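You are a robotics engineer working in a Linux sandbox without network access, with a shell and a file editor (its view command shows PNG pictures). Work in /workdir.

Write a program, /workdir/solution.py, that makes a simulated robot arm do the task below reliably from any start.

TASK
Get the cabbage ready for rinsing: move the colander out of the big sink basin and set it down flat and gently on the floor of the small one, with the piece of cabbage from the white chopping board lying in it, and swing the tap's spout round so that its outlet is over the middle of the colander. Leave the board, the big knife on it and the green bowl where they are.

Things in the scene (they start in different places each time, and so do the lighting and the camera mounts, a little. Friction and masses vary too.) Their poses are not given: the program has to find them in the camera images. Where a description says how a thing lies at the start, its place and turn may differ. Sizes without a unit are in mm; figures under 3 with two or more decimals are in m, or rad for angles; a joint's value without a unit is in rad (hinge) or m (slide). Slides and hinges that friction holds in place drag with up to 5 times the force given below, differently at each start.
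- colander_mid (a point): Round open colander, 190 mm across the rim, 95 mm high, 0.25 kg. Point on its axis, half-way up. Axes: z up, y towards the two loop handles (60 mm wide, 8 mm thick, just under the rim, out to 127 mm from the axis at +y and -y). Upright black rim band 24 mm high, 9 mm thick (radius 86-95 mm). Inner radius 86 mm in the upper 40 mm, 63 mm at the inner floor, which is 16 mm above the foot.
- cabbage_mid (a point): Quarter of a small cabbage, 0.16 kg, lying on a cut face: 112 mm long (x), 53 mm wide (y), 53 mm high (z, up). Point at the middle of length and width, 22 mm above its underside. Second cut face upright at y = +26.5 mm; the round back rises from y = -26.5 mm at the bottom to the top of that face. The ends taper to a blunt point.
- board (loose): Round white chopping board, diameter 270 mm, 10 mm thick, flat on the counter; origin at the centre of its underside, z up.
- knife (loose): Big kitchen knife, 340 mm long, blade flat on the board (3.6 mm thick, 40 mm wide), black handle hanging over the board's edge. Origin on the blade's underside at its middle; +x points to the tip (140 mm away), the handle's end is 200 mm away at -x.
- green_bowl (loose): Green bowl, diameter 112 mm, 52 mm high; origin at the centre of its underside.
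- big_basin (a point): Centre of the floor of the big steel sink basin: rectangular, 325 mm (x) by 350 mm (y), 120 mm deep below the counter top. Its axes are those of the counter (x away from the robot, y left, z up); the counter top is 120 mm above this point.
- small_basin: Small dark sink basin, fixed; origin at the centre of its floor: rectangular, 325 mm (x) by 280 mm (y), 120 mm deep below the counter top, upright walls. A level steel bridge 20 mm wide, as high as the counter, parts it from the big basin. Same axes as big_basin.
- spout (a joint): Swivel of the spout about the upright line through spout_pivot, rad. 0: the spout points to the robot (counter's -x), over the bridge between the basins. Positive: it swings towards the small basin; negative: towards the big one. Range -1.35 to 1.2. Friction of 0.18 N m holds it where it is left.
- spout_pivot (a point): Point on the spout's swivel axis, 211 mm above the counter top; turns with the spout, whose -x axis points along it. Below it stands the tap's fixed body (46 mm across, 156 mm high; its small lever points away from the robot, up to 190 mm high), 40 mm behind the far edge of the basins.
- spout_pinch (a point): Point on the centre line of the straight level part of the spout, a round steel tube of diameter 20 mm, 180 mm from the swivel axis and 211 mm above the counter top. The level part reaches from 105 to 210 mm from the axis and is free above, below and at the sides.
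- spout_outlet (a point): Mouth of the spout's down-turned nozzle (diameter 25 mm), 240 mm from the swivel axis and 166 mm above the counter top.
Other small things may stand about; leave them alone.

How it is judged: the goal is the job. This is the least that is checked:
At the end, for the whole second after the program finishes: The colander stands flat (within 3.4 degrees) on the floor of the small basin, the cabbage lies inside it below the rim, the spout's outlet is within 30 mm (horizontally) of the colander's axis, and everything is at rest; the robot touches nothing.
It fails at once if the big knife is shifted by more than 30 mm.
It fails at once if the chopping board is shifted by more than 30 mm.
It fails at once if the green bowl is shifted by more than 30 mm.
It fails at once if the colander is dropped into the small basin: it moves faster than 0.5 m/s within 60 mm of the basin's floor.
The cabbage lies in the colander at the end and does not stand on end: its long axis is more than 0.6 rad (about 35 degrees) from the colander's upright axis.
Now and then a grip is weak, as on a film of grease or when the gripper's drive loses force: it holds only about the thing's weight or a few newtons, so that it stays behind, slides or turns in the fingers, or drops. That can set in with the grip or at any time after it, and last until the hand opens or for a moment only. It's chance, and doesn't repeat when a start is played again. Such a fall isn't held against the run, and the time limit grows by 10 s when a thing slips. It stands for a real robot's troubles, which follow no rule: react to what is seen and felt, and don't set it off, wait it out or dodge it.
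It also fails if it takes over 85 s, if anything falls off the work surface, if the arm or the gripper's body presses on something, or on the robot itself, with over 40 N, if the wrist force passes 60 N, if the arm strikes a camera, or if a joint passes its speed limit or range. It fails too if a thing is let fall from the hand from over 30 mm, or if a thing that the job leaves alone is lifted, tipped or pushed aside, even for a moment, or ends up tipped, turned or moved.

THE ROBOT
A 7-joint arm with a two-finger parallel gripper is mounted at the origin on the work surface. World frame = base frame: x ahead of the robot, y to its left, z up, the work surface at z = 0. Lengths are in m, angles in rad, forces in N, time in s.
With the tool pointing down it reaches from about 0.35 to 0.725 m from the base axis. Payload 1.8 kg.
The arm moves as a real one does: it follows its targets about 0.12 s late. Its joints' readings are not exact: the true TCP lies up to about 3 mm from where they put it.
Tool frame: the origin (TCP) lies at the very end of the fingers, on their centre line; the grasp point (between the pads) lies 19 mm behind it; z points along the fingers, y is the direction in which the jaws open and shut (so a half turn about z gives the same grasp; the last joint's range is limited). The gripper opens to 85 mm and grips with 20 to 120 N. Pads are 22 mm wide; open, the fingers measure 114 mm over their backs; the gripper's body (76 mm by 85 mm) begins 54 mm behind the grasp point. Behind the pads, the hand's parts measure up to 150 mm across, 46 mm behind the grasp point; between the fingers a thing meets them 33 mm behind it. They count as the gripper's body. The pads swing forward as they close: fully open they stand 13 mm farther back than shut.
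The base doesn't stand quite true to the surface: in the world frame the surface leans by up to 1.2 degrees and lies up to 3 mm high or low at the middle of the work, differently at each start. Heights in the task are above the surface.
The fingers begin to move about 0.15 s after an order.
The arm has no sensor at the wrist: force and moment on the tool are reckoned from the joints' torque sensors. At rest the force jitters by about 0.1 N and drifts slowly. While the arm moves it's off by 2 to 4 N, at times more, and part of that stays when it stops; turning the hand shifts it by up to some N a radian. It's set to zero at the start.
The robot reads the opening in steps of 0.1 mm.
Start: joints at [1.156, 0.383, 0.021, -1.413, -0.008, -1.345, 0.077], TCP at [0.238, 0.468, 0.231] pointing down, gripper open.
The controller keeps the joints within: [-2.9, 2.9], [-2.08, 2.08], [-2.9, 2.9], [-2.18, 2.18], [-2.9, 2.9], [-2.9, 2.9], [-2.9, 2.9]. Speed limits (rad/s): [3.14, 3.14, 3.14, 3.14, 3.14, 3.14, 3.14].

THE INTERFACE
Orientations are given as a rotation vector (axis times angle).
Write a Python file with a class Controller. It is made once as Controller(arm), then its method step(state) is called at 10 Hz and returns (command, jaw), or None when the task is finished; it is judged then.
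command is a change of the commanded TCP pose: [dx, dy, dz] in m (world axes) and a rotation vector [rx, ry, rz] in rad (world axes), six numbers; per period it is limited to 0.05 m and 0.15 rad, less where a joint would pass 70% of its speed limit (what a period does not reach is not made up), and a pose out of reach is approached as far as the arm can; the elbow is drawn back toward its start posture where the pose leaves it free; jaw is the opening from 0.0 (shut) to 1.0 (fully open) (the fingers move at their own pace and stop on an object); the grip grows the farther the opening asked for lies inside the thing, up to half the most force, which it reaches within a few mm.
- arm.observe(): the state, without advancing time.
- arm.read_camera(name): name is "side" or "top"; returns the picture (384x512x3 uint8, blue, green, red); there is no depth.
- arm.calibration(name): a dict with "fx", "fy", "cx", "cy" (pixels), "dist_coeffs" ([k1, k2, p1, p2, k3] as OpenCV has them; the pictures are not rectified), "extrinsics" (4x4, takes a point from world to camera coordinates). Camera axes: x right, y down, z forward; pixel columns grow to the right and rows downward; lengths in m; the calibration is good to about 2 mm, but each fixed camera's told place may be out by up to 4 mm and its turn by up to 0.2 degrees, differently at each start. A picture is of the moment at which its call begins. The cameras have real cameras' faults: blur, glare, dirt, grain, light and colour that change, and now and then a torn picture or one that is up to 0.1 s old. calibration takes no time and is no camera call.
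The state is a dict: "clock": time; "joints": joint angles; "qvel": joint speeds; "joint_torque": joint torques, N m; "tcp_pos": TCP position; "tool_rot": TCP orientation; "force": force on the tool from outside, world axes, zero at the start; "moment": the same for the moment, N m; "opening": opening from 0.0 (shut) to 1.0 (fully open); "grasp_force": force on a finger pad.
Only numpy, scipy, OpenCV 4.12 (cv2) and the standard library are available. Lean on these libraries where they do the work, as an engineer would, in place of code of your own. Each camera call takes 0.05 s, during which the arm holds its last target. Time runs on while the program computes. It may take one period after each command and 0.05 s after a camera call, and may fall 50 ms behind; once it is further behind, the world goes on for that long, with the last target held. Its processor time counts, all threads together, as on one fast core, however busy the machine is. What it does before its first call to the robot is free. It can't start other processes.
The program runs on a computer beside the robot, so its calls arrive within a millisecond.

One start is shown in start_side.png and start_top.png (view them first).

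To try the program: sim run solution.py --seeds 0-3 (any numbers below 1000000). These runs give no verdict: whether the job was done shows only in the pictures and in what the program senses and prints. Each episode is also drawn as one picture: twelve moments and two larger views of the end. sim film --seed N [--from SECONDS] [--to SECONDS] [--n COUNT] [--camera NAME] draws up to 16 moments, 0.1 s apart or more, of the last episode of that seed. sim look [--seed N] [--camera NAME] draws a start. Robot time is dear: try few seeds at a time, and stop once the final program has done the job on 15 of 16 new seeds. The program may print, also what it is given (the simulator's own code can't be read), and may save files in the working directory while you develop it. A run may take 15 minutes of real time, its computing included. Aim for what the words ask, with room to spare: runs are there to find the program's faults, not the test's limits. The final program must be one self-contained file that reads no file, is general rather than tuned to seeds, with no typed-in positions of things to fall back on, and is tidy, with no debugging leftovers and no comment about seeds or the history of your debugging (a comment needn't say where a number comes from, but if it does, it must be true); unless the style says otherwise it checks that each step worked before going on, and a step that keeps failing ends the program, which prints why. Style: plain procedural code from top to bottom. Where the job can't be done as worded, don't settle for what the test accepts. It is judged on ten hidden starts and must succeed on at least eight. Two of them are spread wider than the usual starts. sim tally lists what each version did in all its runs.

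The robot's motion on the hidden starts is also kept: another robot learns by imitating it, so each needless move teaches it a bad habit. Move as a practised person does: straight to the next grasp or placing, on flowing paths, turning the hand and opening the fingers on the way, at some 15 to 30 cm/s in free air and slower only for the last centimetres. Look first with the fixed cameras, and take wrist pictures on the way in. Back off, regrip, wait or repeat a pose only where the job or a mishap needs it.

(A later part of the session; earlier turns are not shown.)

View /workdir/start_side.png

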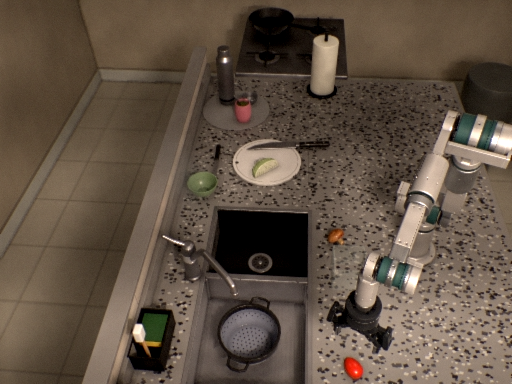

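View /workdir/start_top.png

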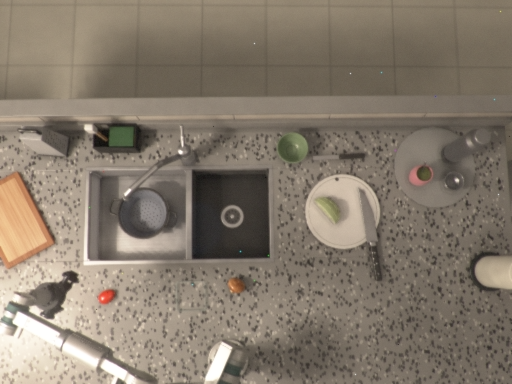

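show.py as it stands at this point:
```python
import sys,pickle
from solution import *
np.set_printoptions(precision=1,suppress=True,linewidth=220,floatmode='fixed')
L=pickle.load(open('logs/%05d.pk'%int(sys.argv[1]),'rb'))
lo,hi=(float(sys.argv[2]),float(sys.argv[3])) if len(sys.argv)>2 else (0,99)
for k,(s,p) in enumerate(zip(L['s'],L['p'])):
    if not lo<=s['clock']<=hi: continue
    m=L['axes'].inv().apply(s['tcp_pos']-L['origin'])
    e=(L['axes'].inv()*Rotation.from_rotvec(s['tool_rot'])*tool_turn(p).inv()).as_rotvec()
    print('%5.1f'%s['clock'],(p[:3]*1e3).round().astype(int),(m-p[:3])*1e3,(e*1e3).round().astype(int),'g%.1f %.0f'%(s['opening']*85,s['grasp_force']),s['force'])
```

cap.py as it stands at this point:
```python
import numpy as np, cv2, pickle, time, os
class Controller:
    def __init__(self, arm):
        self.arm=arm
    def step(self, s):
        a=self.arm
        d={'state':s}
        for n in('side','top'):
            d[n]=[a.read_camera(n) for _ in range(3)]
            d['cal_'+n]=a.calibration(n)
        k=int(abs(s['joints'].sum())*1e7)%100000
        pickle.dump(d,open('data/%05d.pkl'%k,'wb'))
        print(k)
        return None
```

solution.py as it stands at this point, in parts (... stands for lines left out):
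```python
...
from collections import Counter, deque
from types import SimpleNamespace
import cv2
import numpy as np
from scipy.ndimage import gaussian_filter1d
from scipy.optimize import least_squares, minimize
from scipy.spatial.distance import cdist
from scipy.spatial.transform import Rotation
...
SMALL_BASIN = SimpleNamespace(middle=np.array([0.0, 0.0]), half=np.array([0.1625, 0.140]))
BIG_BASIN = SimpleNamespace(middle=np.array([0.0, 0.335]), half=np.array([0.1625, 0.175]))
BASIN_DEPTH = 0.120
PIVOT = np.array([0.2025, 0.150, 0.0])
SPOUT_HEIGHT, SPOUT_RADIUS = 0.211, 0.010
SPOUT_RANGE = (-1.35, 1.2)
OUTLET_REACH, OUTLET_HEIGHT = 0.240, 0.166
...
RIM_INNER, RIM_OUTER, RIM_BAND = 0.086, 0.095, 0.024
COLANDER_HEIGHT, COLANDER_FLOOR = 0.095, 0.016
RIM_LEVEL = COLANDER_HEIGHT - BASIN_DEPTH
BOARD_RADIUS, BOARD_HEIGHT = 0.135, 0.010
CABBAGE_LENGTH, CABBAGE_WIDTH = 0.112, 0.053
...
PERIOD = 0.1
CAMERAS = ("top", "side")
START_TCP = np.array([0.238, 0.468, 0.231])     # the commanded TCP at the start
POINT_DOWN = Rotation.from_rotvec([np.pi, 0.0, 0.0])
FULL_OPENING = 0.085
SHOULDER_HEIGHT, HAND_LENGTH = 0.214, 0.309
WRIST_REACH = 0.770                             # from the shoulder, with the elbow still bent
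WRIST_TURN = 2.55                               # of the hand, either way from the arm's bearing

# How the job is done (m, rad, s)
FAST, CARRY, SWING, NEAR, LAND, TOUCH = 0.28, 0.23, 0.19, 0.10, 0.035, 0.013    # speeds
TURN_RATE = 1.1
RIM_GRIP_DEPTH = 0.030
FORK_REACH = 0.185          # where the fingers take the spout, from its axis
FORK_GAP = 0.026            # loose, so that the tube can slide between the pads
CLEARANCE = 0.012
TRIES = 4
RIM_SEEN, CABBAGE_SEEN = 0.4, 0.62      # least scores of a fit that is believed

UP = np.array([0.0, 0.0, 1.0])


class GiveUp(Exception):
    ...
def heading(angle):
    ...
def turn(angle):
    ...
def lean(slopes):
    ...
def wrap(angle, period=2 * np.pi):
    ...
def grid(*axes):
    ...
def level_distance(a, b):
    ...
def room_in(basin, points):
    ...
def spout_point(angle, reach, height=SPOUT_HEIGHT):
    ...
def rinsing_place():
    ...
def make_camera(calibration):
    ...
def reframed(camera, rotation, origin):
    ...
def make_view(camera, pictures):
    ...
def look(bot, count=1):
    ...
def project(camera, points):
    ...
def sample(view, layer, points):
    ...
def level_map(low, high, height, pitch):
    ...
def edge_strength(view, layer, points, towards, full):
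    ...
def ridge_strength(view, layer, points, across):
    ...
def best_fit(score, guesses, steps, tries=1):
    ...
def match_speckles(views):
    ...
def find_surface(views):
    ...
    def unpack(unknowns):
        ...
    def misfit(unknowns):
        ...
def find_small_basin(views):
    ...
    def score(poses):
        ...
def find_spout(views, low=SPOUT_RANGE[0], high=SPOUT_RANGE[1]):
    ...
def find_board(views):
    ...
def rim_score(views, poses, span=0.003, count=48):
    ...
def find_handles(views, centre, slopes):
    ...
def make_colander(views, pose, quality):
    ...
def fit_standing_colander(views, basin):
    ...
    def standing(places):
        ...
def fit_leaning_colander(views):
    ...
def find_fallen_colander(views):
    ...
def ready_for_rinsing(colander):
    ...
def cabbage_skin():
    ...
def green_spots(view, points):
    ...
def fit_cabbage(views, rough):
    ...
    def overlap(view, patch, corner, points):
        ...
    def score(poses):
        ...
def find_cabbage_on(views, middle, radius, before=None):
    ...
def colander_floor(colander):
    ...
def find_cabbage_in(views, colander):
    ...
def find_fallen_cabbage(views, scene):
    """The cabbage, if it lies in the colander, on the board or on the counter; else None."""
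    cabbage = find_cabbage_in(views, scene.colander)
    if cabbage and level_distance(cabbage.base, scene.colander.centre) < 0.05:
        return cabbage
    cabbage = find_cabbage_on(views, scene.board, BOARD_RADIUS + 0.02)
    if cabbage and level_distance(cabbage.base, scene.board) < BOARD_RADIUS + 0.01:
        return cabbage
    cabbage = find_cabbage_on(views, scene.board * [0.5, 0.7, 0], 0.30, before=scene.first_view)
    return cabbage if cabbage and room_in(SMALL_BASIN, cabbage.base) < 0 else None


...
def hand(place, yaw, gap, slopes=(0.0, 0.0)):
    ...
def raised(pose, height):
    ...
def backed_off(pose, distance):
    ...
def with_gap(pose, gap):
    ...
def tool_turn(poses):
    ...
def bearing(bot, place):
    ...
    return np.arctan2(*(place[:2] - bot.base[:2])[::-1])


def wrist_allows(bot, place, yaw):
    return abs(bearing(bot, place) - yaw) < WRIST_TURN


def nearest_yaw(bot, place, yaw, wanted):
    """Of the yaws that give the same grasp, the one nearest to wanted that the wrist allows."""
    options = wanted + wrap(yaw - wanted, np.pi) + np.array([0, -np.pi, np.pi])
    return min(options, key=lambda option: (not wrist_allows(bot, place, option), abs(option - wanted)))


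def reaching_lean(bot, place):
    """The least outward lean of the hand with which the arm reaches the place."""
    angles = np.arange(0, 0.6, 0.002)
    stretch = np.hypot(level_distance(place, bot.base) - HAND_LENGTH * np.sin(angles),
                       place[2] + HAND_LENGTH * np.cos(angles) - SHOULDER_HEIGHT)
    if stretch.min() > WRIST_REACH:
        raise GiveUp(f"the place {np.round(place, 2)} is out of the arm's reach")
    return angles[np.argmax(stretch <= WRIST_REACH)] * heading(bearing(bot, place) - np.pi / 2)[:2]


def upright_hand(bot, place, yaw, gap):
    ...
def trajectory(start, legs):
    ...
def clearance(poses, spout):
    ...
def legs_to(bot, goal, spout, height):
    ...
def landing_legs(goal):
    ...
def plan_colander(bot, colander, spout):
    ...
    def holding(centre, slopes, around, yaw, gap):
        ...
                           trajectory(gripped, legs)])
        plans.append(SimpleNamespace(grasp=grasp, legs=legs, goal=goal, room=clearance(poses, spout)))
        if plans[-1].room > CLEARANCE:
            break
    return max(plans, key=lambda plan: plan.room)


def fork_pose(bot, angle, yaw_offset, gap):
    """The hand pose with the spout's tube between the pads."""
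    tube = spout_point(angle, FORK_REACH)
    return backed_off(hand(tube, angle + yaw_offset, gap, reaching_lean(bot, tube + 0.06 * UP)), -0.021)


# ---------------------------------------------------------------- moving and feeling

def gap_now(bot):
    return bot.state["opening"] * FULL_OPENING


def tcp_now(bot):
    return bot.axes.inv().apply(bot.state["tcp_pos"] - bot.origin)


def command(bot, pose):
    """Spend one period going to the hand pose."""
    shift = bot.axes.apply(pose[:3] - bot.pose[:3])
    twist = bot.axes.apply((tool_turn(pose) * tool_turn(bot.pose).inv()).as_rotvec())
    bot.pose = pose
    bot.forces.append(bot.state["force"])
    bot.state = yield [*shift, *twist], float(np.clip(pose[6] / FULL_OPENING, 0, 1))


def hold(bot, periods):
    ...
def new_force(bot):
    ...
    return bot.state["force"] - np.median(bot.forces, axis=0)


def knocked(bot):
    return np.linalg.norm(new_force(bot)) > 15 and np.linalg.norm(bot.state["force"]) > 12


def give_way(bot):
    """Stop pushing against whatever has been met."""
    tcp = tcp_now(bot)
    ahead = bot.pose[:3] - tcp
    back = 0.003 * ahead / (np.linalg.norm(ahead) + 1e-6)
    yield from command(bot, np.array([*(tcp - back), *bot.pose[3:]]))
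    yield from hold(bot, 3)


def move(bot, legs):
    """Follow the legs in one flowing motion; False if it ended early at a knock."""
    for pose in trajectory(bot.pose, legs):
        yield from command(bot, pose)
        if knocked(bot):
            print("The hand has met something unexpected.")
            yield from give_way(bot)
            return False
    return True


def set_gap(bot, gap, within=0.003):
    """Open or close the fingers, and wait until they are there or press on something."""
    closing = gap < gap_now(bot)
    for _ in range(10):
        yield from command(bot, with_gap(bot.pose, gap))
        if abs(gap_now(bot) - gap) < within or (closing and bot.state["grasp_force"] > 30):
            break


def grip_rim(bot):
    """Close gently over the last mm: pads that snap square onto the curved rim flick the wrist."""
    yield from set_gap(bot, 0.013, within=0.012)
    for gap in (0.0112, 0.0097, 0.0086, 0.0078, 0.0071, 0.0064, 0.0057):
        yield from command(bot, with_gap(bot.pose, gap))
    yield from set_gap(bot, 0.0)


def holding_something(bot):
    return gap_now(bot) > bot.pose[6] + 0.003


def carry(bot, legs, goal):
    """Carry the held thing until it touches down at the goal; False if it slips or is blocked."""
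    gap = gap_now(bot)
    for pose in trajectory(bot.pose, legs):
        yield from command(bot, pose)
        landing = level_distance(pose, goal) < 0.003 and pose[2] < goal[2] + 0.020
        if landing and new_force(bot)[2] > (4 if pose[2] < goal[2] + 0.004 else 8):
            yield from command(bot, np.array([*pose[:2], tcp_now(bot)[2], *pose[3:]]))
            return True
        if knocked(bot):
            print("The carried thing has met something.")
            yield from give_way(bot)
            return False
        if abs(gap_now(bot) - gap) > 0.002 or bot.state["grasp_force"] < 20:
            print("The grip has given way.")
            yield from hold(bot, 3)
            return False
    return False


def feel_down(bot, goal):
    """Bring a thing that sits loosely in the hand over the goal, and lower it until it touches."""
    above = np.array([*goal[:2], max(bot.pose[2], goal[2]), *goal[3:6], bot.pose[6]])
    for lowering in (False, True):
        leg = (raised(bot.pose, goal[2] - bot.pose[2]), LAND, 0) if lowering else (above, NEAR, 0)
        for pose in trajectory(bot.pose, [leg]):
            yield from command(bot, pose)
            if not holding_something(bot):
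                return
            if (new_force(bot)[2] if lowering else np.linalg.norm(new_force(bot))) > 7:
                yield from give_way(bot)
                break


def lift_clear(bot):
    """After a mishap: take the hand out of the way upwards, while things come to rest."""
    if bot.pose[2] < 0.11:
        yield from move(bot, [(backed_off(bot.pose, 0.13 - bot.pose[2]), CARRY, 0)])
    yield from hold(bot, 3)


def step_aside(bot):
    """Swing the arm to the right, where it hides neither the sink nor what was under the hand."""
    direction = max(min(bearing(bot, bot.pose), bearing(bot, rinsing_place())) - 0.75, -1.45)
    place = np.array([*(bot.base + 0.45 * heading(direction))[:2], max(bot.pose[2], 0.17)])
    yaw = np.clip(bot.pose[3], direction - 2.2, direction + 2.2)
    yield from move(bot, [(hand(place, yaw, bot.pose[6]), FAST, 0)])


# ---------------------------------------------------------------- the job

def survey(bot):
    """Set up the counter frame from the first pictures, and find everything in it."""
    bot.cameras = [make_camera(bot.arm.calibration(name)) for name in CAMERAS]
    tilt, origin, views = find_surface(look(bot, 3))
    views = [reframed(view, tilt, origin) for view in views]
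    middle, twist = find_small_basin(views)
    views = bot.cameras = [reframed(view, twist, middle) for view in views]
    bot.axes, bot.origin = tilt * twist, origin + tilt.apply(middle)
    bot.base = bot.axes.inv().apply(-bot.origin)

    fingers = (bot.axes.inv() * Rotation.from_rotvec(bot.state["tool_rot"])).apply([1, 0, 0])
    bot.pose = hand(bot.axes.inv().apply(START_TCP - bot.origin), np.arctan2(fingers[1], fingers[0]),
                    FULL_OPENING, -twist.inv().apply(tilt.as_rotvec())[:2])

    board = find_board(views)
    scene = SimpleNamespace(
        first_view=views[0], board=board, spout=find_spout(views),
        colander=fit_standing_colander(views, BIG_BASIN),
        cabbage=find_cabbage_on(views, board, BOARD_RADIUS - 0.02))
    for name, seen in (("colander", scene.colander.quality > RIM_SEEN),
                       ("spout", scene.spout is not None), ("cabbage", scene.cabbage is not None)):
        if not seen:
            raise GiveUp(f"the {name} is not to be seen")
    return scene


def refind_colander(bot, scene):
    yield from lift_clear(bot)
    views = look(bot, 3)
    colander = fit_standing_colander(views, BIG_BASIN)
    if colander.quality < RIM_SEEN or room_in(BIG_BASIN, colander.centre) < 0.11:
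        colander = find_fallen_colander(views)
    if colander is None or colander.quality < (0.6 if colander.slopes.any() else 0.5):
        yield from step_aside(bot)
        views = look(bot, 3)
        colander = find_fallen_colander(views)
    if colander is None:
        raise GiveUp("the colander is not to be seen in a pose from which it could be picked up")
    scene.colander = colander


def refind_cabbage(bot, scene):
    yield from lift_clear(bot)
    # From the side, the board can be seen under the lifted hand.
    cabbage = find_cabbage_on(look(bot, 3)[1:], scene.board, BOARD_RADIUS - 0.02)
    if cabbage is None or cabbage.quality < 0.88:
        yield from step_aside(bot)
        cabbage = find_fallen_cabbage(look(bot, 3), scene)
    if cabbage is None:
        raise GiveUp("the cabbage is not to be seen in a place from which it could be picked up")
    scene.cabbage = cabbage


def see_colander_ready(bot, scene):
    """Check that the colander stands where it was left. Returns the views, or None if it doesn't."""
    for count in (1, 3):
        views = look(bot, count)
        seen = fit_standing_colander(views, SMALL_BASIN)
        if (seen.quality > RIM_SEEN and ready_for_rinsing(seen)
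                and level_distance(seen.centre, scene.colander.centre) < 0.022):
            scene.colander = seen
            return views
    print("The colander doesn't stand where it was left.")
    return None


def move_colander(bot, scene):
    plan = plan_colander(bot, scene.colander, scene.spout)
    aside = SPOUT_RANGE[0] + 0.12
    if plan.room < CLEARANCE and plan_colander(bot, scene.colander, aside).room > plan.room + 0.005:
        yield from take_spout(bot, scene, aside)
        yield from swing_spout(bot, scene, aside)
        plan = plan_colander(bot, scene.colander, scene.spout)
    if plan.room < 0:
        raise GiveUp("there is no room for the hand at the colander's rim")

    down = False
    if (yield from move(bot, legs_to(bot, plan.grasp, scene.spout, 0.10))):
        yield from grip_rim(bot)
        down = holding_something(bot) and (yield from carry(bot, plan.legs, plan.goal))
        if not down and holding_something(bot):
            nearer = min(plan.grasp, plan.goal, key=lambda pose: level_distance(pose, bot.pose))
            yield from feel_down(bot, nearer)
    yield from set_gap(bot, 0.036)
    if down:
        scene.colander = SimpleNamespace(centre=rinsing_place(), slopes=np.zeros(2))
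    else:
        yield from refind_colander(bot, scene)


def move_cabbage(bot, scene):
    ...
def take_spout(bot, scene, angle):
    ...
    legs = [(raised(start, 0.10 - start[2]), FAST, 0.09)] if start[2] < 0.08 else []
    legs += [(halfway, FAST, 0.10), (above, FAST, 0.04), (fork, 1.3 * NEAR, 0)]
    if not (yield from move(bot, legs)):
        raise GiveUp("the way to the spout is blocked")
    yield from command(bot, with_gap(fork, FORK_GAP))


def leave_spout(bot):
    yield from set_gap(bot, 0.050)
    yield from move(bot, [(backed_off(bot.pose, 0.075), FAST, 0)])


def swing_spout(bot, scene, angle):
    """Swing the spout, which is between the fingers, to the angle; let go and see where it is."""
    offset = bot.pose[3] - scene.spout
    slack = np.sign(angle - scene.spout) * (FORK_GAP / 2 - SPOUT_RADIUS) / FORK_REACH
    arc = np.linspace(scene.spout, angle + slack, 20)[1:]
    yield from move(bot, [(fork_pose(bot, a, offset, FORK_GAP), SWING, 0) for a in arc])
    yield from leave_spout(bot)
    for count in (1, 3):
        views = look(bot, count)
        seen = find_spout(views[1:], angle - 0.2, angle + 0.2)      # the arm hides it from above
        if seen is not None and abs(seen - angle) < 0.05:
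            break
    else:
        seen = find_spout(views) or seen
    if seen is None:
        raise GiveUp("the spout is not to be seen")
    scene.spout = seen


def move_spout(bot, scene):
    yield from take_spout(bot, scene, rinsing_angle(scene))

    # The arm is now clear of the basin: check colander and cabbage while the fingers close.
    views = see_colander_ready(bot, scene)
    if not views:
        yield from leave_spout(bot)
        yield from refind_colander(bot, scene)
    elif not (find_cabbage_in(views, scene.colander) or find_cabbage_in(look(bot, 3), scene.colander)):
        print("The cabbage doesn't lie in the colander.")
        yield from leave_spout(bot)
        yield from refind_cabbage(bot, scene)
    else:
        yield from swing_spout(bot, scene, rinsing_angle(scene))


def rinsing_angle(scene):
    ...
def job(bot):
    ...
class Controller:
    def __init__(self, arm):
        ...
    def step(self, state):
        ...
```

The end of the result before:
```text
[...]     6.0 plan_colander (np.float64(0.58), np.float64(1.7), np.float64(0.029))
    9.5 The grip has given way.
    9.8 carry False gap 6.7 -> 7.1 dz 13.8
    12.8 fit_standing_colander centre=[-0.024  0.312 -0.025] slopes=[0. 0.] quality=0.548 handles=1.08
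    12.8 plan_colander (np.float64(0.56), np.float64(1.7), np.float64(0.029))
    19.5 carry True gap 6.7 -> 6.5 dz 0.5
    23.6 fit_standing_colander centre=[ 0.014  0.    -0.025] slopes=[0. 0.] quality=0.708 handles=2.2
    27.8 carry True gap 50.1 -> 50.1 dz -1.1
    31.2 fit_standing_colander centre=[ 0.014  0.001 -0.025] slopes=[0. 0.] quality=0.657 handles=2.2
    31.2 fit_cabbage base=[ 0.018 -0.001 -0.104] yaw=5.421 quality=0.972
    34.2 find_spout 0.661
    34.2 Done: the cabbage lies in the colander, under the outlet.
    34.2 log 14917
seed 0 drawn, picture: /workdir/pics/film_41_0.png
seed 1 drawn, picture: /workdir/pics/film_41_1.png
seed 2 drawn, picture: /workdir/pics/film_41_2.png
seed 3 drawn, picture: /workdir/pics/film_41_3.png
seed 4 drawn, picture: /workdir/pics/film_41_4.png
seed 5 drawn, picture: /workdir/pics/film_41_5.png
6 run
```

```bash
cd /workdir; python3 show.py 15768 18.5 20.4; echo; python3 show.py 14917 3.6 4.6; echo; python3 show.py 14917 9.1 11.2; cat > sheet2.py <<'E'
import sys,pickle,cv2,numpy as np
r=[]
for a in sys.argv[1:]:
    f,idx=a.split(':');L=pickle.load(open('logs/%05d.pk'%int(f),'rb'));G={}
    for k,n,im in L['pics']: G.setdefault(k,{})[n]=im
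    k=sorted(G)[int(idx)]
    r.append(np.hstack([cv2.resize(G[k][n][y:y+150,x:x+210],None,fx=4,fy=4,interpolation=2) for n,(y,x) in(('top',(150,185)),('side',(125,160)))]))
cv2.imwrite('pics/z.png',np.vstack(r))
E
python3 sheet2.py 15768:3 15768:4 87926:3
```

View /workdir/pics/z.png

```text
 18.6 [ -56 -181    5] [ 2.0  0.0 10.5] [-2 -3 -4] g80.0 0 [ 1.0 -4.1 -1.9]
 18.7 [ -56 -181    2] [1.2 0.3 6.2] [-1 -2 -2] g80.0 0 [ 0.8 -2.5 -2.2]
 18.8 [ -56 -181    1] [0.7 0.5 2.7] [-1 -1  0] g80.0 0 [ 0.2 -2.1 -2.2]
 18.9 [ -56 -181    1] [0.5 0.6 1.1] [-1 -1  1] g80.0 0 [ 0.7 -1.7 -2.0]
 19.1 [ -56 -181    1] [-2.4 -2.4  2.0] [-9  9 12] g60.4 11 [-3.0  0.5 19.2]
 19.2 [ -56 -181    1] [-2.1 -4.1  4.1] [-15  10  28] g49.1 58 [-4.6 -0.1 24.4]
 19.3 [ -56 -181    4] [-2.1 -4.2  1.0] [-13   8  29] g49.0 59 [-4.0 -0.2 21.9]
 19.4 [ -59 -188    6] [ 1.2  2.6 -0.5] [-11   7  30] g48.9 59 [-0.7 -2.1 13.7]
 19.5 [ -59 -188    6] [ 1.5  2.5 -0.1] [-2  0 20] g48.9 60 [ 0.4 -0.2 12.4]
 19.6 [ -59 -188    6] [ 1.5  2.5 -0.0] [ 0 -1 20] g48.9 60 [ 0.7  0.3 12.1]
 19.7 [ -59 -188    6] [ 1.5  2.5 -0.0] [ 0 -1 20] g48.9 60 [ 0.6  0.2 12.0]
 19.8 [ -59 -187    6] [ 0.9  1.4 -0.0] [ 0 -1 20] g48.9 60 [ 0.8  0.1 11.9]
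 19.9 [ -57 -185    6] [-0.3 -1.0 -0.0] [ 0 -1 21] g48.9 60 [ 0.6 -0.3 11.4]
 20.0 [ -56 -182    6] [-1.4 -3.2 -0.1] [-4  1 22] g48.9 60 [-0.3 -1.7  8.1]
 20.1 [ -56 -181    6] [-1.9 -4.1 -0.1] [-8  5 26] g48.8 60 [-1.1 -2.8  3.9]
 20.2 [ -59 -188    6] [1.4 2.8 0.1] [-8  4 23] g48.8 61 [-0.9 -3.2  4.1]
 20.3 [ -59 -188    6] [1.6 2.6 0.2] [-1 -2 14] g48.8 64 [-0.4 -1.5 11.6]
 20.4 [ -59 -188    6] [1.6 2.6 0.3] [ 1 -3 14] g48.8 65 [-0.7 -0.6 12.0]

  3.6 [-89 319 -55] [-0.1  0.5  0.3] [  1  -1 -19] g6.9 27 [-0.3 -2.3  1.0]
  3.7 [-89 319 -55] [-0.1  0.2  0.4] [  1  -1 -16] g6.7 47 [-0.1 -2.4  0.8]
  3.8 [-89 319 -52] [-0.4 -0.2 -2.8] [ -1   0 -11] g6.7 46 [ 0.2 -2.7  0.1]
  3.9 [-89 319 -41] [ -2.3  -1.7 -12.4] [-5  6 -3] g7.0 23 [ 0.4 -3.0 -2.2]
  4.0 [-89 319 -22] [ -6.8  -3.2 -22.4] [ -9  17 -10] g7.0 22 [-1.0 -3.4 -2.7]
  4.1 [-89 319   0] [ -4.8  -2.6 -26.6] [ -8  12 -16] g7.0 20 [ 0.3 -2.5 -2.7]
  4.2 [-89 319  23] [ -4.5  -2.2 -27.9] [ -7  12 -16] g7.0 18 [-0.2 -2.4 -2.6]
  4.3 [-89 319  23] [-2.7 -1.6 -8.3] [ -5   6 -15] g6.8 20 [ 0.5 -1.7  0.4]
  4.4 [-89 319  23] [-1.9 -1.2 -2.5] [ -4   4 -12] g5.2 18 [ 1.0 -2.2  1.2]
  4.5 [-89 319  23] [-1.4 -0.8 -1.1] [-3  3 -4] g0.0 0 [ 0.3 -1.5  1.3]

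  9.1 [-74 387 -55] [-0.6 -0.0 -0.6] [-1  1 -4] g7.2 7 [2.5 0.4 0.2]
  9.2 [-74 387 -55] [-0.7 -0.1 -0.5] [-1  1 -4] g6.9 27 [ 2.5  0.2 -0.1]
  9.3 [-74 387 -55] [-0.7  0.1 -0.3] [ 0  1 -5] g6.7 47 [2.6 0.1 0.1]
  9.4 [-74 387 -52] [-0.7  0.5 -2.9] [ 1  1 -8] g6.7 47 [ 2.4 -0.1 -1.0]
  9.5 [-74 387 -41] [-0.6  0.8 -9.8] [ 2  0 -9] g7.1 11 [ 2.2 -0.4 -0.9]
  9.6 [-74 387 -41] [-0.1 -0.2 -2.3] [ 0 -2 -8] g7.1 8 [2.9 0.1 1.3]
  9.7 [-74 387 -41] [-0.3 -0.4 -0.2] [ 0 -1 -8] g7.1 8 [3.0 0.2 0.3]
  9.8 [-74 387 -41] [-0.4 -0.5 -0.0] [-1 -1 -9] g7.1 10 [3.2 0.2 0.1]
  9.9 [-74 387 -41] [-0.3 -0.4  0.0] [-1  0 -9] g7.1 11 [ 3.3  0.0 -0.2]
 10.0 [-74 387 -41] [-0.3 -0.3  0.1] [ -1   0 -10] g7.1 10 [ 3.3 -0.2 -0.3]
 10.1 [-74 387 -41] [-0.2 -0.1  0.2] [  0   0 -11] g7.1 10 [ 3.5 -0.1 -0.5]
 10.2 [-74 387 -41] [-0.1  0.2  0.4] [  0   0 -12] g7.1 10 [ 3.6 -0.2 -0.5]
 10.3 [-74 387 -42] [0.1 0.4 1.0] [  0  -1 -14] g7.1 10 [ 3.6 -0.4 -0.5]
 10.4 [-74 387 -43] [0.1 0.5 2.5] [  0   0 -15] g7.1 11 [ 3.5 -0.2 -0.4]
 10.5 [-74 387 -46] [0.3 0.8 5.2] [  1  -1 -17] g7.1 11 [3.4 0.4 1.1]
 10.6 [-74 387 -50] [0.6 0.9 7.6] [  2  -3 -16] g7.1 11 [3.1 0.0 2.3]
 10.7 [-74 387 -53] [0.6 0.9 6.8] [  2  -3 -14] g7.1 13 [ 3.8 -0.5  3.1]
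 10.8 [-74 387 -54] [0.2 0.6 4.6] [  1  -2 -12] g7.1 15 [3.2 0.4 4.1]
 10.9 [-74 387 -55] [-0.1  0.4  2.4] [  1  -1 -11] g7.2 11 [ 3.0 -0.2  3.6]
 11.0 [-74 387 -55] [-0.3  0.2  1.0] [  0   0 -10] g7.2 11 [ 3.0 -0.2  3.5]
 11.1 [-74 387 -55] [-0.5  0.1  0.4] [  0   0 -10] g13.1 0 [ 3.2 -0.3  2.1]
```

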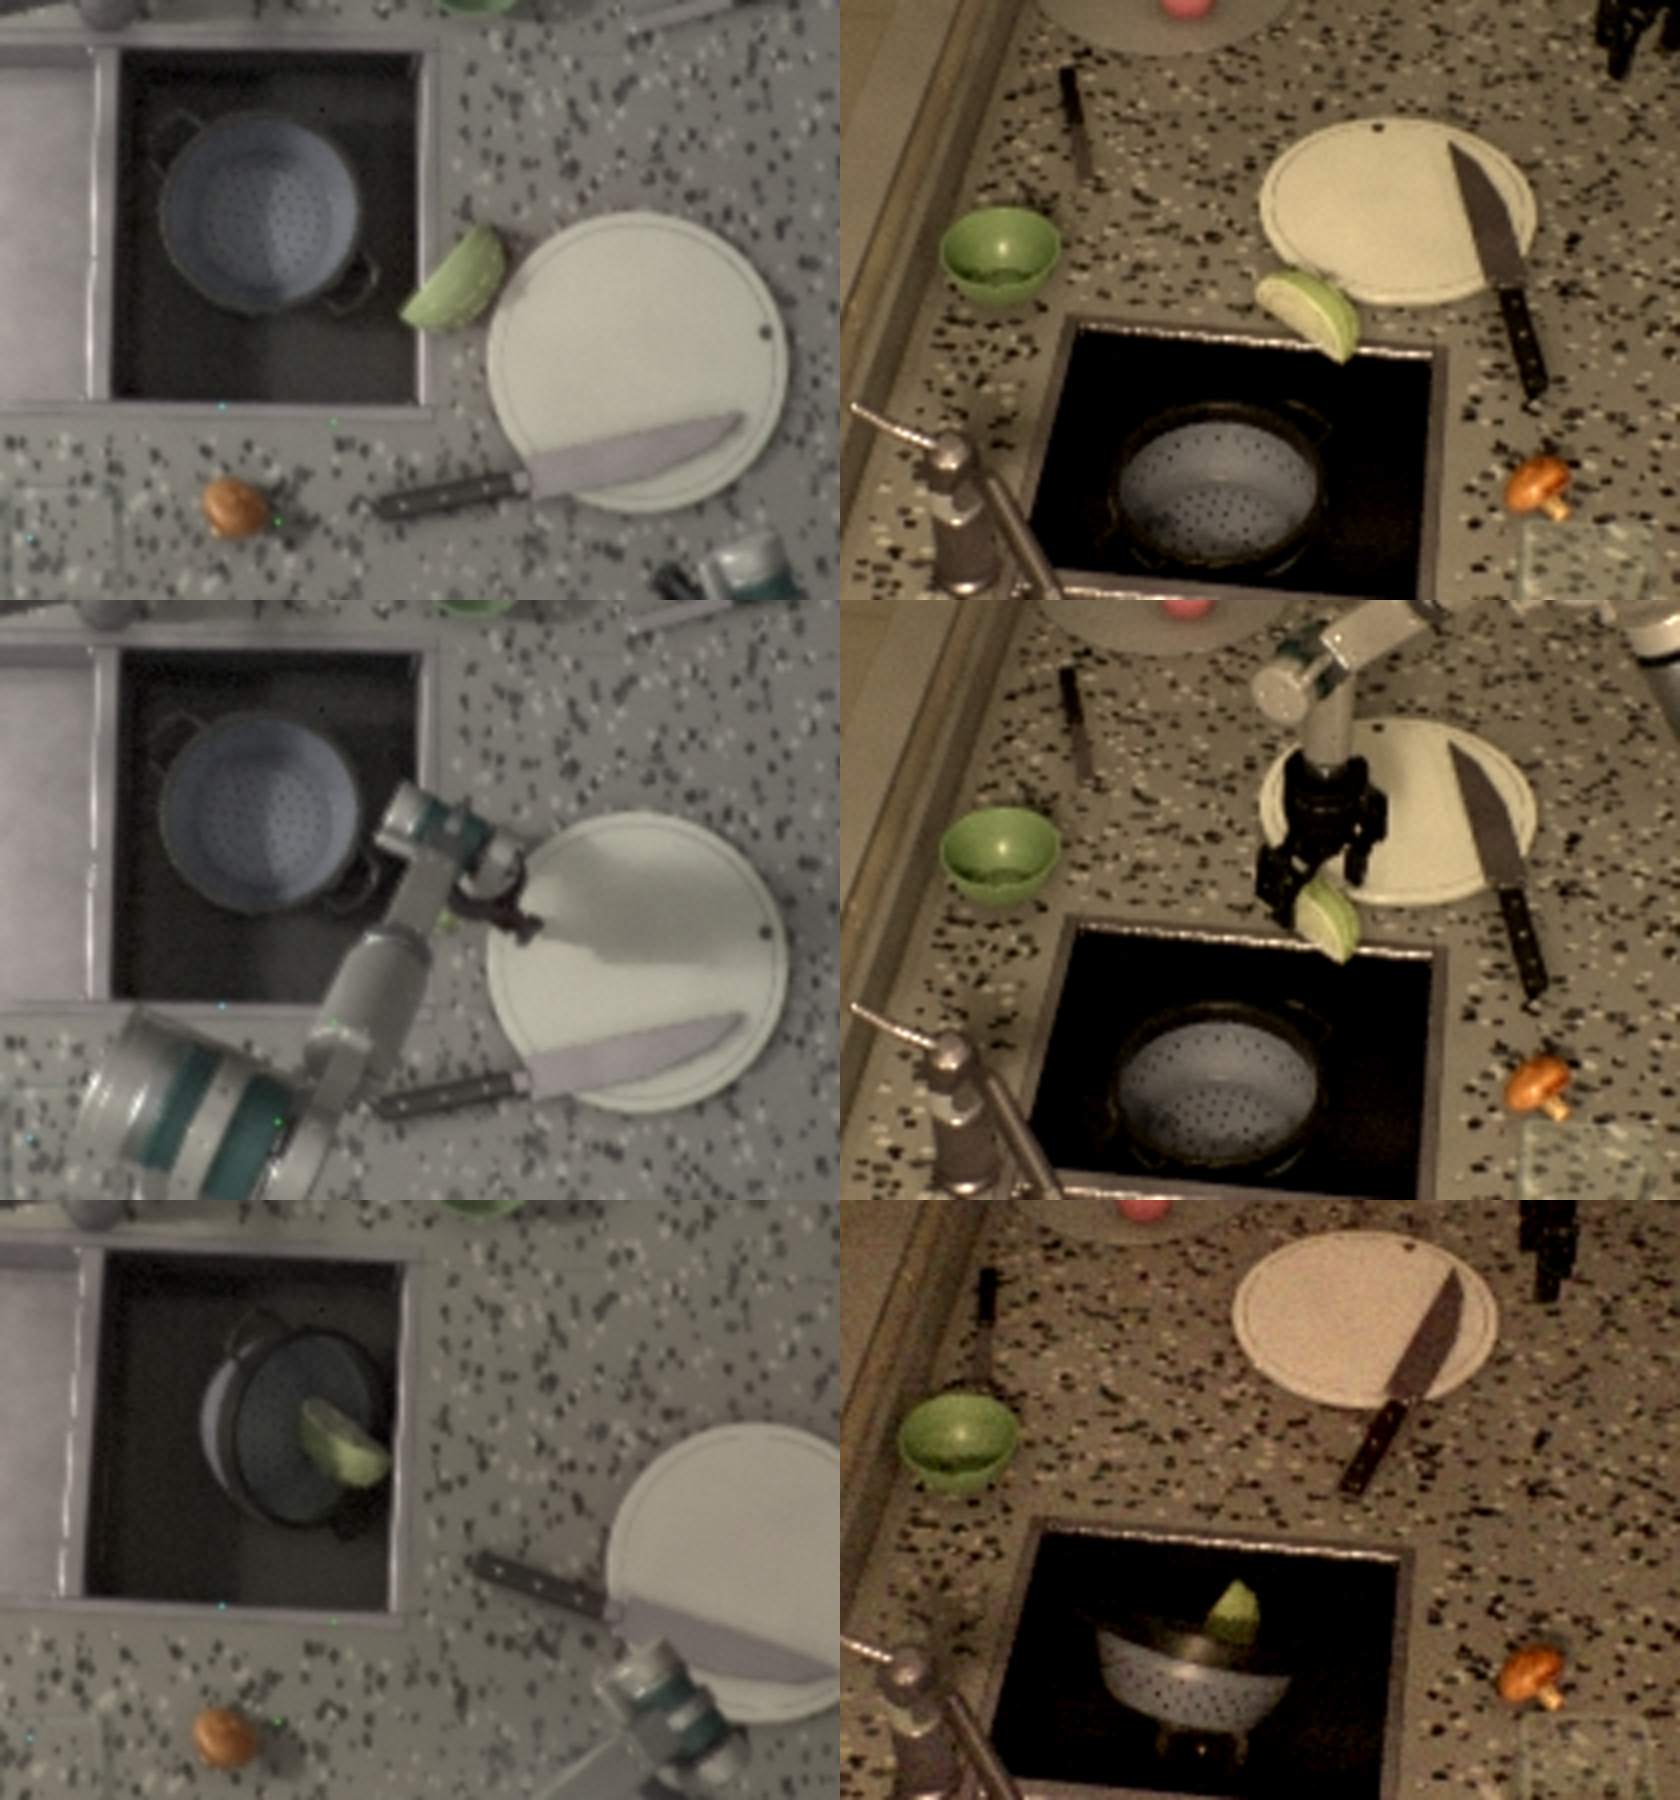

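```bash
cd /workdir; python3 - <<'E'
s=open('solution.py').read()
def rep(a,b):
    global s
    assert s.count(a)==1,(s.count(a),a); s=s.replace(a,b)
def between(a,b,new):
    global s
    i=s.index(a);j=s.index(b,i); s=s[:i]+new+s[j:]
rep('''CLEARANCE = 0.012
''','''# Gaps asked for, one per period, to grip. The last millimetres are closed gently, because pads
# that snap square onto a thing flick the wrist.
RIM_GRIP = (0.0130, 0.0112, 0.0097, 0.0086, 0.0078, 0.0071, 0.0064, 0.0057, 0.0)
CABBAGE_GRIP = (0.0570, 0.0535, 0.0515, 0.0502, 0.0490, 0.036)
FIRM_GRIP = 30              # N on a pad
CLEARANCE = 0.012
''')
rep('''    return cabbage if cabbage and room_in(SMALL_BASIN, cabbage.base) < 0 else None
''','''    # Over the basin, only a good fit in both views shows that it hasn't fallen in.
    if cabbage and (room_in(SMALL_BASIN, cabbage.base) < 0 or cabbage.quality > 0.8):
        return cabbage
    return None
''')
between("def nearest_yaw","def reaching_lean",'''def half_turns(bot, stops, wanted):
    """The half turn, if any, to add to the yaws of stops (place, yaw): the grasp stays the same.

    The wrist must allow all the stops, and the first yaw should come out near wanted.
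    """
    nearest = np.pi * np.round((wanted - stops[0][1]) / np.pi)
    return min(nearest + np.array([0, -np.pi, np.pi]),
               key=lambda extra: (not all(wrist_allows(bot, place, yaw + extra) for place, yaw in stops),
                                  abs(stops[0][1] + extra - wanted)))


''')
between("def tcp_now","def command",'''def pose_now(bot):
    """The hand pose by the arm's own readings, with the gap last asked for."""
    tool = bot.axes.inv() * Rotation.from_rotvec(bot.state["tool_rot"]) * POINT_DOWN.inv()
    tilt = Rotation.align_vectors(tool.apply(UP), UP)[0]
    yaw = bot.pose[3] + wrap((tilt.inv() * tool).as_rotvec()[2] - bot.pose[3])
    place = bot.axes.inv().apply(bot.state["tcp_pos"] - bot.origin)
    return hand(place, yaw, bot.pose[6], tilt.as_rotvec()[:2])


''')
between("def give_way","def lift_clear",'''def give_way(bot):
    """Stop pushing against whatever has been met."""
    place = pose_now(bot)[:3]
    ahead = bot.pose[:3] - place
    back = 0.003 * ahead / (np.linalg.norm(ahead) + 1e-6)
    yield from command(bot, np.array([*(place - back), *bot.pose[3:]]))
    yield from hold(bot, 3)


def move(bot, legs):
    """Follow the legs in one flowing motion; False if the hand didn't get to their end."""
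    for _ in range(2):
        for pose in trajectory(bot.pose, legs):
            yield from command(bot, pose)
            if knocked(bot):
                print("The hand has met something.")
                yield from give_way(bot)
                return False
        if np.linalg.norm((pose_now(bot) - bot.pose)[:3]) < 0.012:
            return True
        # The arm has not taken on all that it was asked to: go on from where it really is.
        yield from hold(bot, 4)
        bot.pose, legs = pose_now(bot), [(legs[-1][0], NEAR, 0)]
    return False


def set_gap(bot, gap, within=0.003):
    """Open or close the fingers, and wait until they are there or press on something."""
    closing = gap < gap_now(bot)
    for _ in range(6):
        yield from command(bot, with_gap(bot.pose, gap))
        if abs(gap_now(bot) - gap) < within or (closing and bot.state["grasp_force"] > FIRM_GRIP):
            break


def grip(bot, gaps):
    if gap_now(bot) > gaps[0] + 0.012:
        yield from set_gap(bot, gaps[0], within=0.012)
    for gap in gaps[1:-1]:
        yield from command(bot, with_gap(bot.pose, gap))
    yield from set_gap(bot, gaps[-1])
    bot.forces.extend([bot.state["force"]] * bot.forces.maxlen)     # the grip's own push is no knock


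def holding_something(bot):
    return gap_now(bot) > bot.pose[6] + 0.002


def carry(bot, legs, goal):
    """Carry the held thing until it touches down at the goal; False if it slips or is blocked."""
    gap = gap_now(bot)
    for pose in trajectory(bot.pose, legs):
        yield from command(bot, pose)
        landing = level_distance(pose, goal) < 0.003 and pose[2] < goal[2] + 0.020
        if landing and new_force(bot)[2] > (4 if pose[2] < goal[2] + 0.004 else 8):
            yield from command(bot, raised(pose, pose_now(bot)[2] - pose[2]))
            return True
        if knocked(bot):
            print("The carried thing has met something.")
            yield from give_way(bot)
            return False
        if abs(gap_now(bot) - gap) > 0.002 or bot.state["grasp_force"] < FIRM_GRIP:
            print("The grip has given way.")
            yield from hold(bot, 2)
            return False
    return False


def feel_along(bot, pose, speed):
    """Take a thing that sits loosely in the hand towards the pose, until it touches or drops."""
    if np.linalg.norm((pose - bot.pose)[:3]) < 0.003:
        return
    for step in trajectory(bot.pose, [(with_gap(pose, bot.pose[6]), speed, 0)]):
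        if not holding_something(bot):
            return
        yield from command(bot, step)
        if np.linalg.norm(new_force(bot)) > 7:
            yield from give_way(bot)
            return


def pick_and_place(bot, grasp, gaps, legs, goal):
    """Grip at the grasp, carry to the goal and let go; False if the thing has got away."""
    down = False
    for _ in range(TRIES):
        yield from grip(bot, gaps)
        release = min(gap_now(bot) + 0.016, FULL_OPENING) if gaps[-1] else 0.036
        down = holding_something(bot) and (yield from carry(bot, legs, goal))
        if down or not holding_something(bot):
            break

        # It sits badly in the hand: put it down at the nearer end of the way.
        end = min(grasp, goal, key=lambda pose: level_distance(pose, bot.pose))
        yield from feel_along(bot, raised(end, max(bot.pose[2] - end[2], 0)), NEAR)
        yield from feel_along(bot, raised(bot.pose, end[2] - bot.pose[2]), LAND)
        there = (holding_something(bot) and level_distance(bot.pose, end) < 0.010
                 and bot.pose[2] < end[2] + 0.035)
        if not there or end is goal:
            down = there
            break

        # It is back in its place and between the fingers: take it afresh.
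        yield from set_gap(bot, grasp[6])
        if np.linalg.norm((bot.pose - grasp)[:3]) > 0.002 and not (yield from move(bot, [(grasp, NEAR, 0)])):
            break
    yield from set_gap(bot, release if down else grasp[6])
    return down


''')
between("def refind_colander","def see_colander_ready",'''def refind_colander(bot, scene):
    yield from lift_clear(bot)
    views = look(bot, 3)
    colander = fit_standing_colander(views, BIG_BASIN)
    if colander.quality < 0.53 or room_in(BIG_BASIN, colander.centre) < 0.13:
        colander = find_fallen_colander(views)
    if colander is None or colander.quality < (0.6 if colander.slopes.any() else 0.53):
        yield from step_aside(bot)
        colander = find_fallen_colander(look(bot, 3))
    if colander is None:
        raise GiveUp("the colander is not to be seen in a pose from which it could be picked up")
    scene.colander = colander


def refind_cabbage(bot, scene):
    yield from lift_clear(bot)
    # From the side, the board can be seen under the lifted hand.
    cabbage = find_cabbage_on(look(bot, 3)[1:], scene.board, BOARD_RADIUS - 0.02)
    if cabbage is None or cabbage.quality < 0.88:
        yield from step_aside(bot)
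        views = see_colander_ready(bot, scene)      # the falling cabbage may have upset it
        if views is None:
            return
        cabbage = find_fallen_cabbage(views, scene)
    if cabbage is None:
        raise GiveUp("the cabbage is not to be seen in a place from which it could be picked up")
    scene.cabbage = cabbage


''')
rep('''    print("The colander doesn't stand where it was left.")
''','''    print("The colander doesn't stand where it was left.")
    scene.colander = None
''')
between('''    down = False
    if (yield from move(bot, legs_to(bot, plan.grasp''',"def leave_spout",'''    scene.colander = None
    if ((yield from move(bot, legs_to(bot, plan.grasp, scene.spout, 0.10)))
            and (yield from pick_and_place(bot, plan.grasp, RIM_GRIP, plan.legs, plan.goal))):
        scene.colander = SimpleNamespace(centre=rinsing_place(), slopes=np.zeros(2))


def move_cabbage(bot, scene):
    cabbage = scene.cabbage
    yaw = cabbage.yaw + half_turns(bot, [(cabbage.base, cabbage.yaw)], (bot.pose[3] + scene.spout) / 2)
    # The fingertips go as low as they can, where the round back is steepest.
    board_near = level_distance(cabbage.base, scene.board) < BOARD_RADIUS + 0.05
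    tips = np.array([*cabbage.base[:2], 0.001 + (BOARD_HEIGHT if board_near else 0)])
    grasp = upright_hand(bot, tips, yaw, 0.080)
    if not (yield from move(bot, legs_to(bot, grasp, scene.spout, 0.12))):
        scene.cabbage = None
        return

    # The arm is now clear of the basin: check the colander while the fingers start to close.
    left_at = scene.colander.centre
    yield from command(bot, with_gap(grasp, CABBAGE_GRIP[0]))
    if see_colander_ready(bot, scene) is None:
        yield from set_gap(bot, grasp[6])
        return

    # Where the hand left the colander and where it is seen are both a few mm out: take the middle.
    floor = colander_floor(scene.colander)
    if level_distance(floor, left_at) < 0.010:
        floor[:2] = (floor[:2] + left_at[:2]) / 2
    gripped = with_gap(grasp, CABBAGE_GRIP[-1])
    goal = hand(floor + (tips[2] - cabbage.base[2]) * UP, (yaw + scene.spout) / 2, gripped[6])
    height = tips[2] + 0.054
    legs = [(raised(gripped, height - gripped[2]), CARRY, 0.035),
            (raised(goal, height - goal[2]), CARRY, 0.05)] + landing_legs(goal)
    down = yield from pick_and_place(bot, grasp, CABBAGE_GRIP, legs, goal)
    scene.cabbage = SimpleNamespace(base=floor, quality=None) if down else None


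def take_spout(bot, scene, angle):
    """Come down on the spout from above, turned so that the wrist can follow it to the angle."""
    extra = half_turns(bot, [(spout_point(a, FORK_REACH), a) for a in (scene.spout, angle)], bot.pose[3])
    start, fork = bot.pose, fork_pose(bot, scene.spout, extra, 0.060)
    above = backed_off(fork, 0.085)
    halfway = np.array([*(start[:2] + above[:2]) / 2, above[2] + 0.005, *(start[3:] + above[3:]) / 2])
    legs = [(raised(start, 0.10 - start[2]), FAST, 0.09)] if start[2] < 0.08 else []
    legs += [(halfway, FAST, 0.10), (above, FAST, 0.04), (fork, 1.3 * NEAR, 0)]
    if not (yield from move(bot, legs)):
        raise GiveUp("the way to the spout is blocked")
    yield from command(bot, with_gap(fork, FORK_GAP))


''')
rep("    offset = bot.pose[3] - scene.spout\n","    extra = bot.pose[3] - scene.spout\n")
rep("fork_pose(bot, a, offset, FORK_GAP)","fork_pose(bot, a, extra, FORK_GAP)")
rep("def fork_pose(bot, angle, yaw_offset, gap):","def fork_pose(bot, angle, extra_yaw, gap):")
rep("angle + yaw_offset","angle + extra_yaw")
between("def move_spout","class Controller",'''def rinsing_angle(colander):
    return np.arctan2(*(PIVOT - colander.centre)[1::-1])


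def move_spout(bot, scene):
    yield from take_spout(bot, scene, rinsing_angle(scene.colander))

    # The arm is now clear of the basin: check what was put there while the fingers close.
    if scene.cabbage.quality is None:
        views = see_colander_ready(bot, scene)
        scene.cabbage = views and (find_cabbage_in(views, scene.colander)
                                   or find_cabbage_in(look(bot, 3), scene.colander))
    if scene.cabbage is None:
        print("The cabbage is not seen lying in the colander.")
        yield from leave_spout(bot)
    else:
        yield from swing_spout(bot, scene, rinsing_angle(scene.colander))


def job(bot):
    """Do the first step that is still open, until none is. A thing that has got away is None."""
    scene = survey(bot)
    tries = Counter()
    while True:
        if scene.colander is None:
            step = refind_colander
        elif not ready_for_rinsing(scene.colander):
            step = move_colander
        elif scene.cabbage is None:
            step = refind_cabbage
        elif level_distance(scene.cabbage.base, scene.colander.centre) > 0.06:
            step = move_cabbage
        elif level_distance(spout_point(scene.spout, OUTLET_REACH), scene.colander.centre) > 0.021:
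            step = move_spout
        else:
            print("Done: the cabbage lies in the colander, under the outlet.")
            return
        tries[step] += 1
        if tries[step] > TRIES:
            raise GiveUp(f"{step.__name__} has been tried {TRIES} times and is still needed")
        yield from step(bot, scene)


''')
open('solution.py','w').write(s)
d=open('devtail.py').read()
d=d.replace("tcp_now","pose_now")
open('devtail.py','w').write(d)
E
cat > t5.py <<'E'
from solution import *
import pickle,time
L=pickle.load(open('logs/87926.pk','rb'));G={}
for k,n,im in L['pics']: G.setdefault(k,{}).setdefault(n,[]).append(im)
g=G[sorted(G)[3]]
v=[make_view(c,g[n]) for c,n in zip(L['cams'],CAMERAS)]
print(fit_standing_colander(v,SMALL_BASIN));t=time.time();c=find_fallen_colander(v);print(c,time.time()-t, fit_leaning_colander(v),fit_leaning_colander(v[:1]))
E
python3 t5.py; rm -f data/[0-9]*.pkl; sim run cap.py --seeds 20-59 | grep -v -e peaks -e printed | paste - - | head -40 | awk '{gsub(":","",$2); printf "mv data/%05d.pkl data/s%d.pkl\n",$6,$2}' | sh; ls data | wc -l
```

```text
namespace(centre=array([ 0.0088689 , -0.03821143, -0.025     ]), slopes=array([0., 0.]), quality=np.float64(0.5551006197929382), handles=np.float64(1.82))
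namespace(centre=array([ 0.0088689 , -0.03821143, -0.025     ]), slopes=array([0., 0.]), quality=np.float64(0.5551006197929382), handles=np.float64(1.82)) 0.5774383544921875 namespace(centre=array([ 0.01187812, -0.04063119, -0.04626357]), slopes=array([ 0.15803278, -0.19033107]), quality=np.float64(0.6111485958099365), handles=np.float64(1.72)) namespace(centre=array([-0.00250163, -0.06674334,  0.04313092]), slopes=array([ 0.72795301, -0.19214623]), quality=np.float64(0.7231183648109436), handles=np.float64(0.68))
61
```

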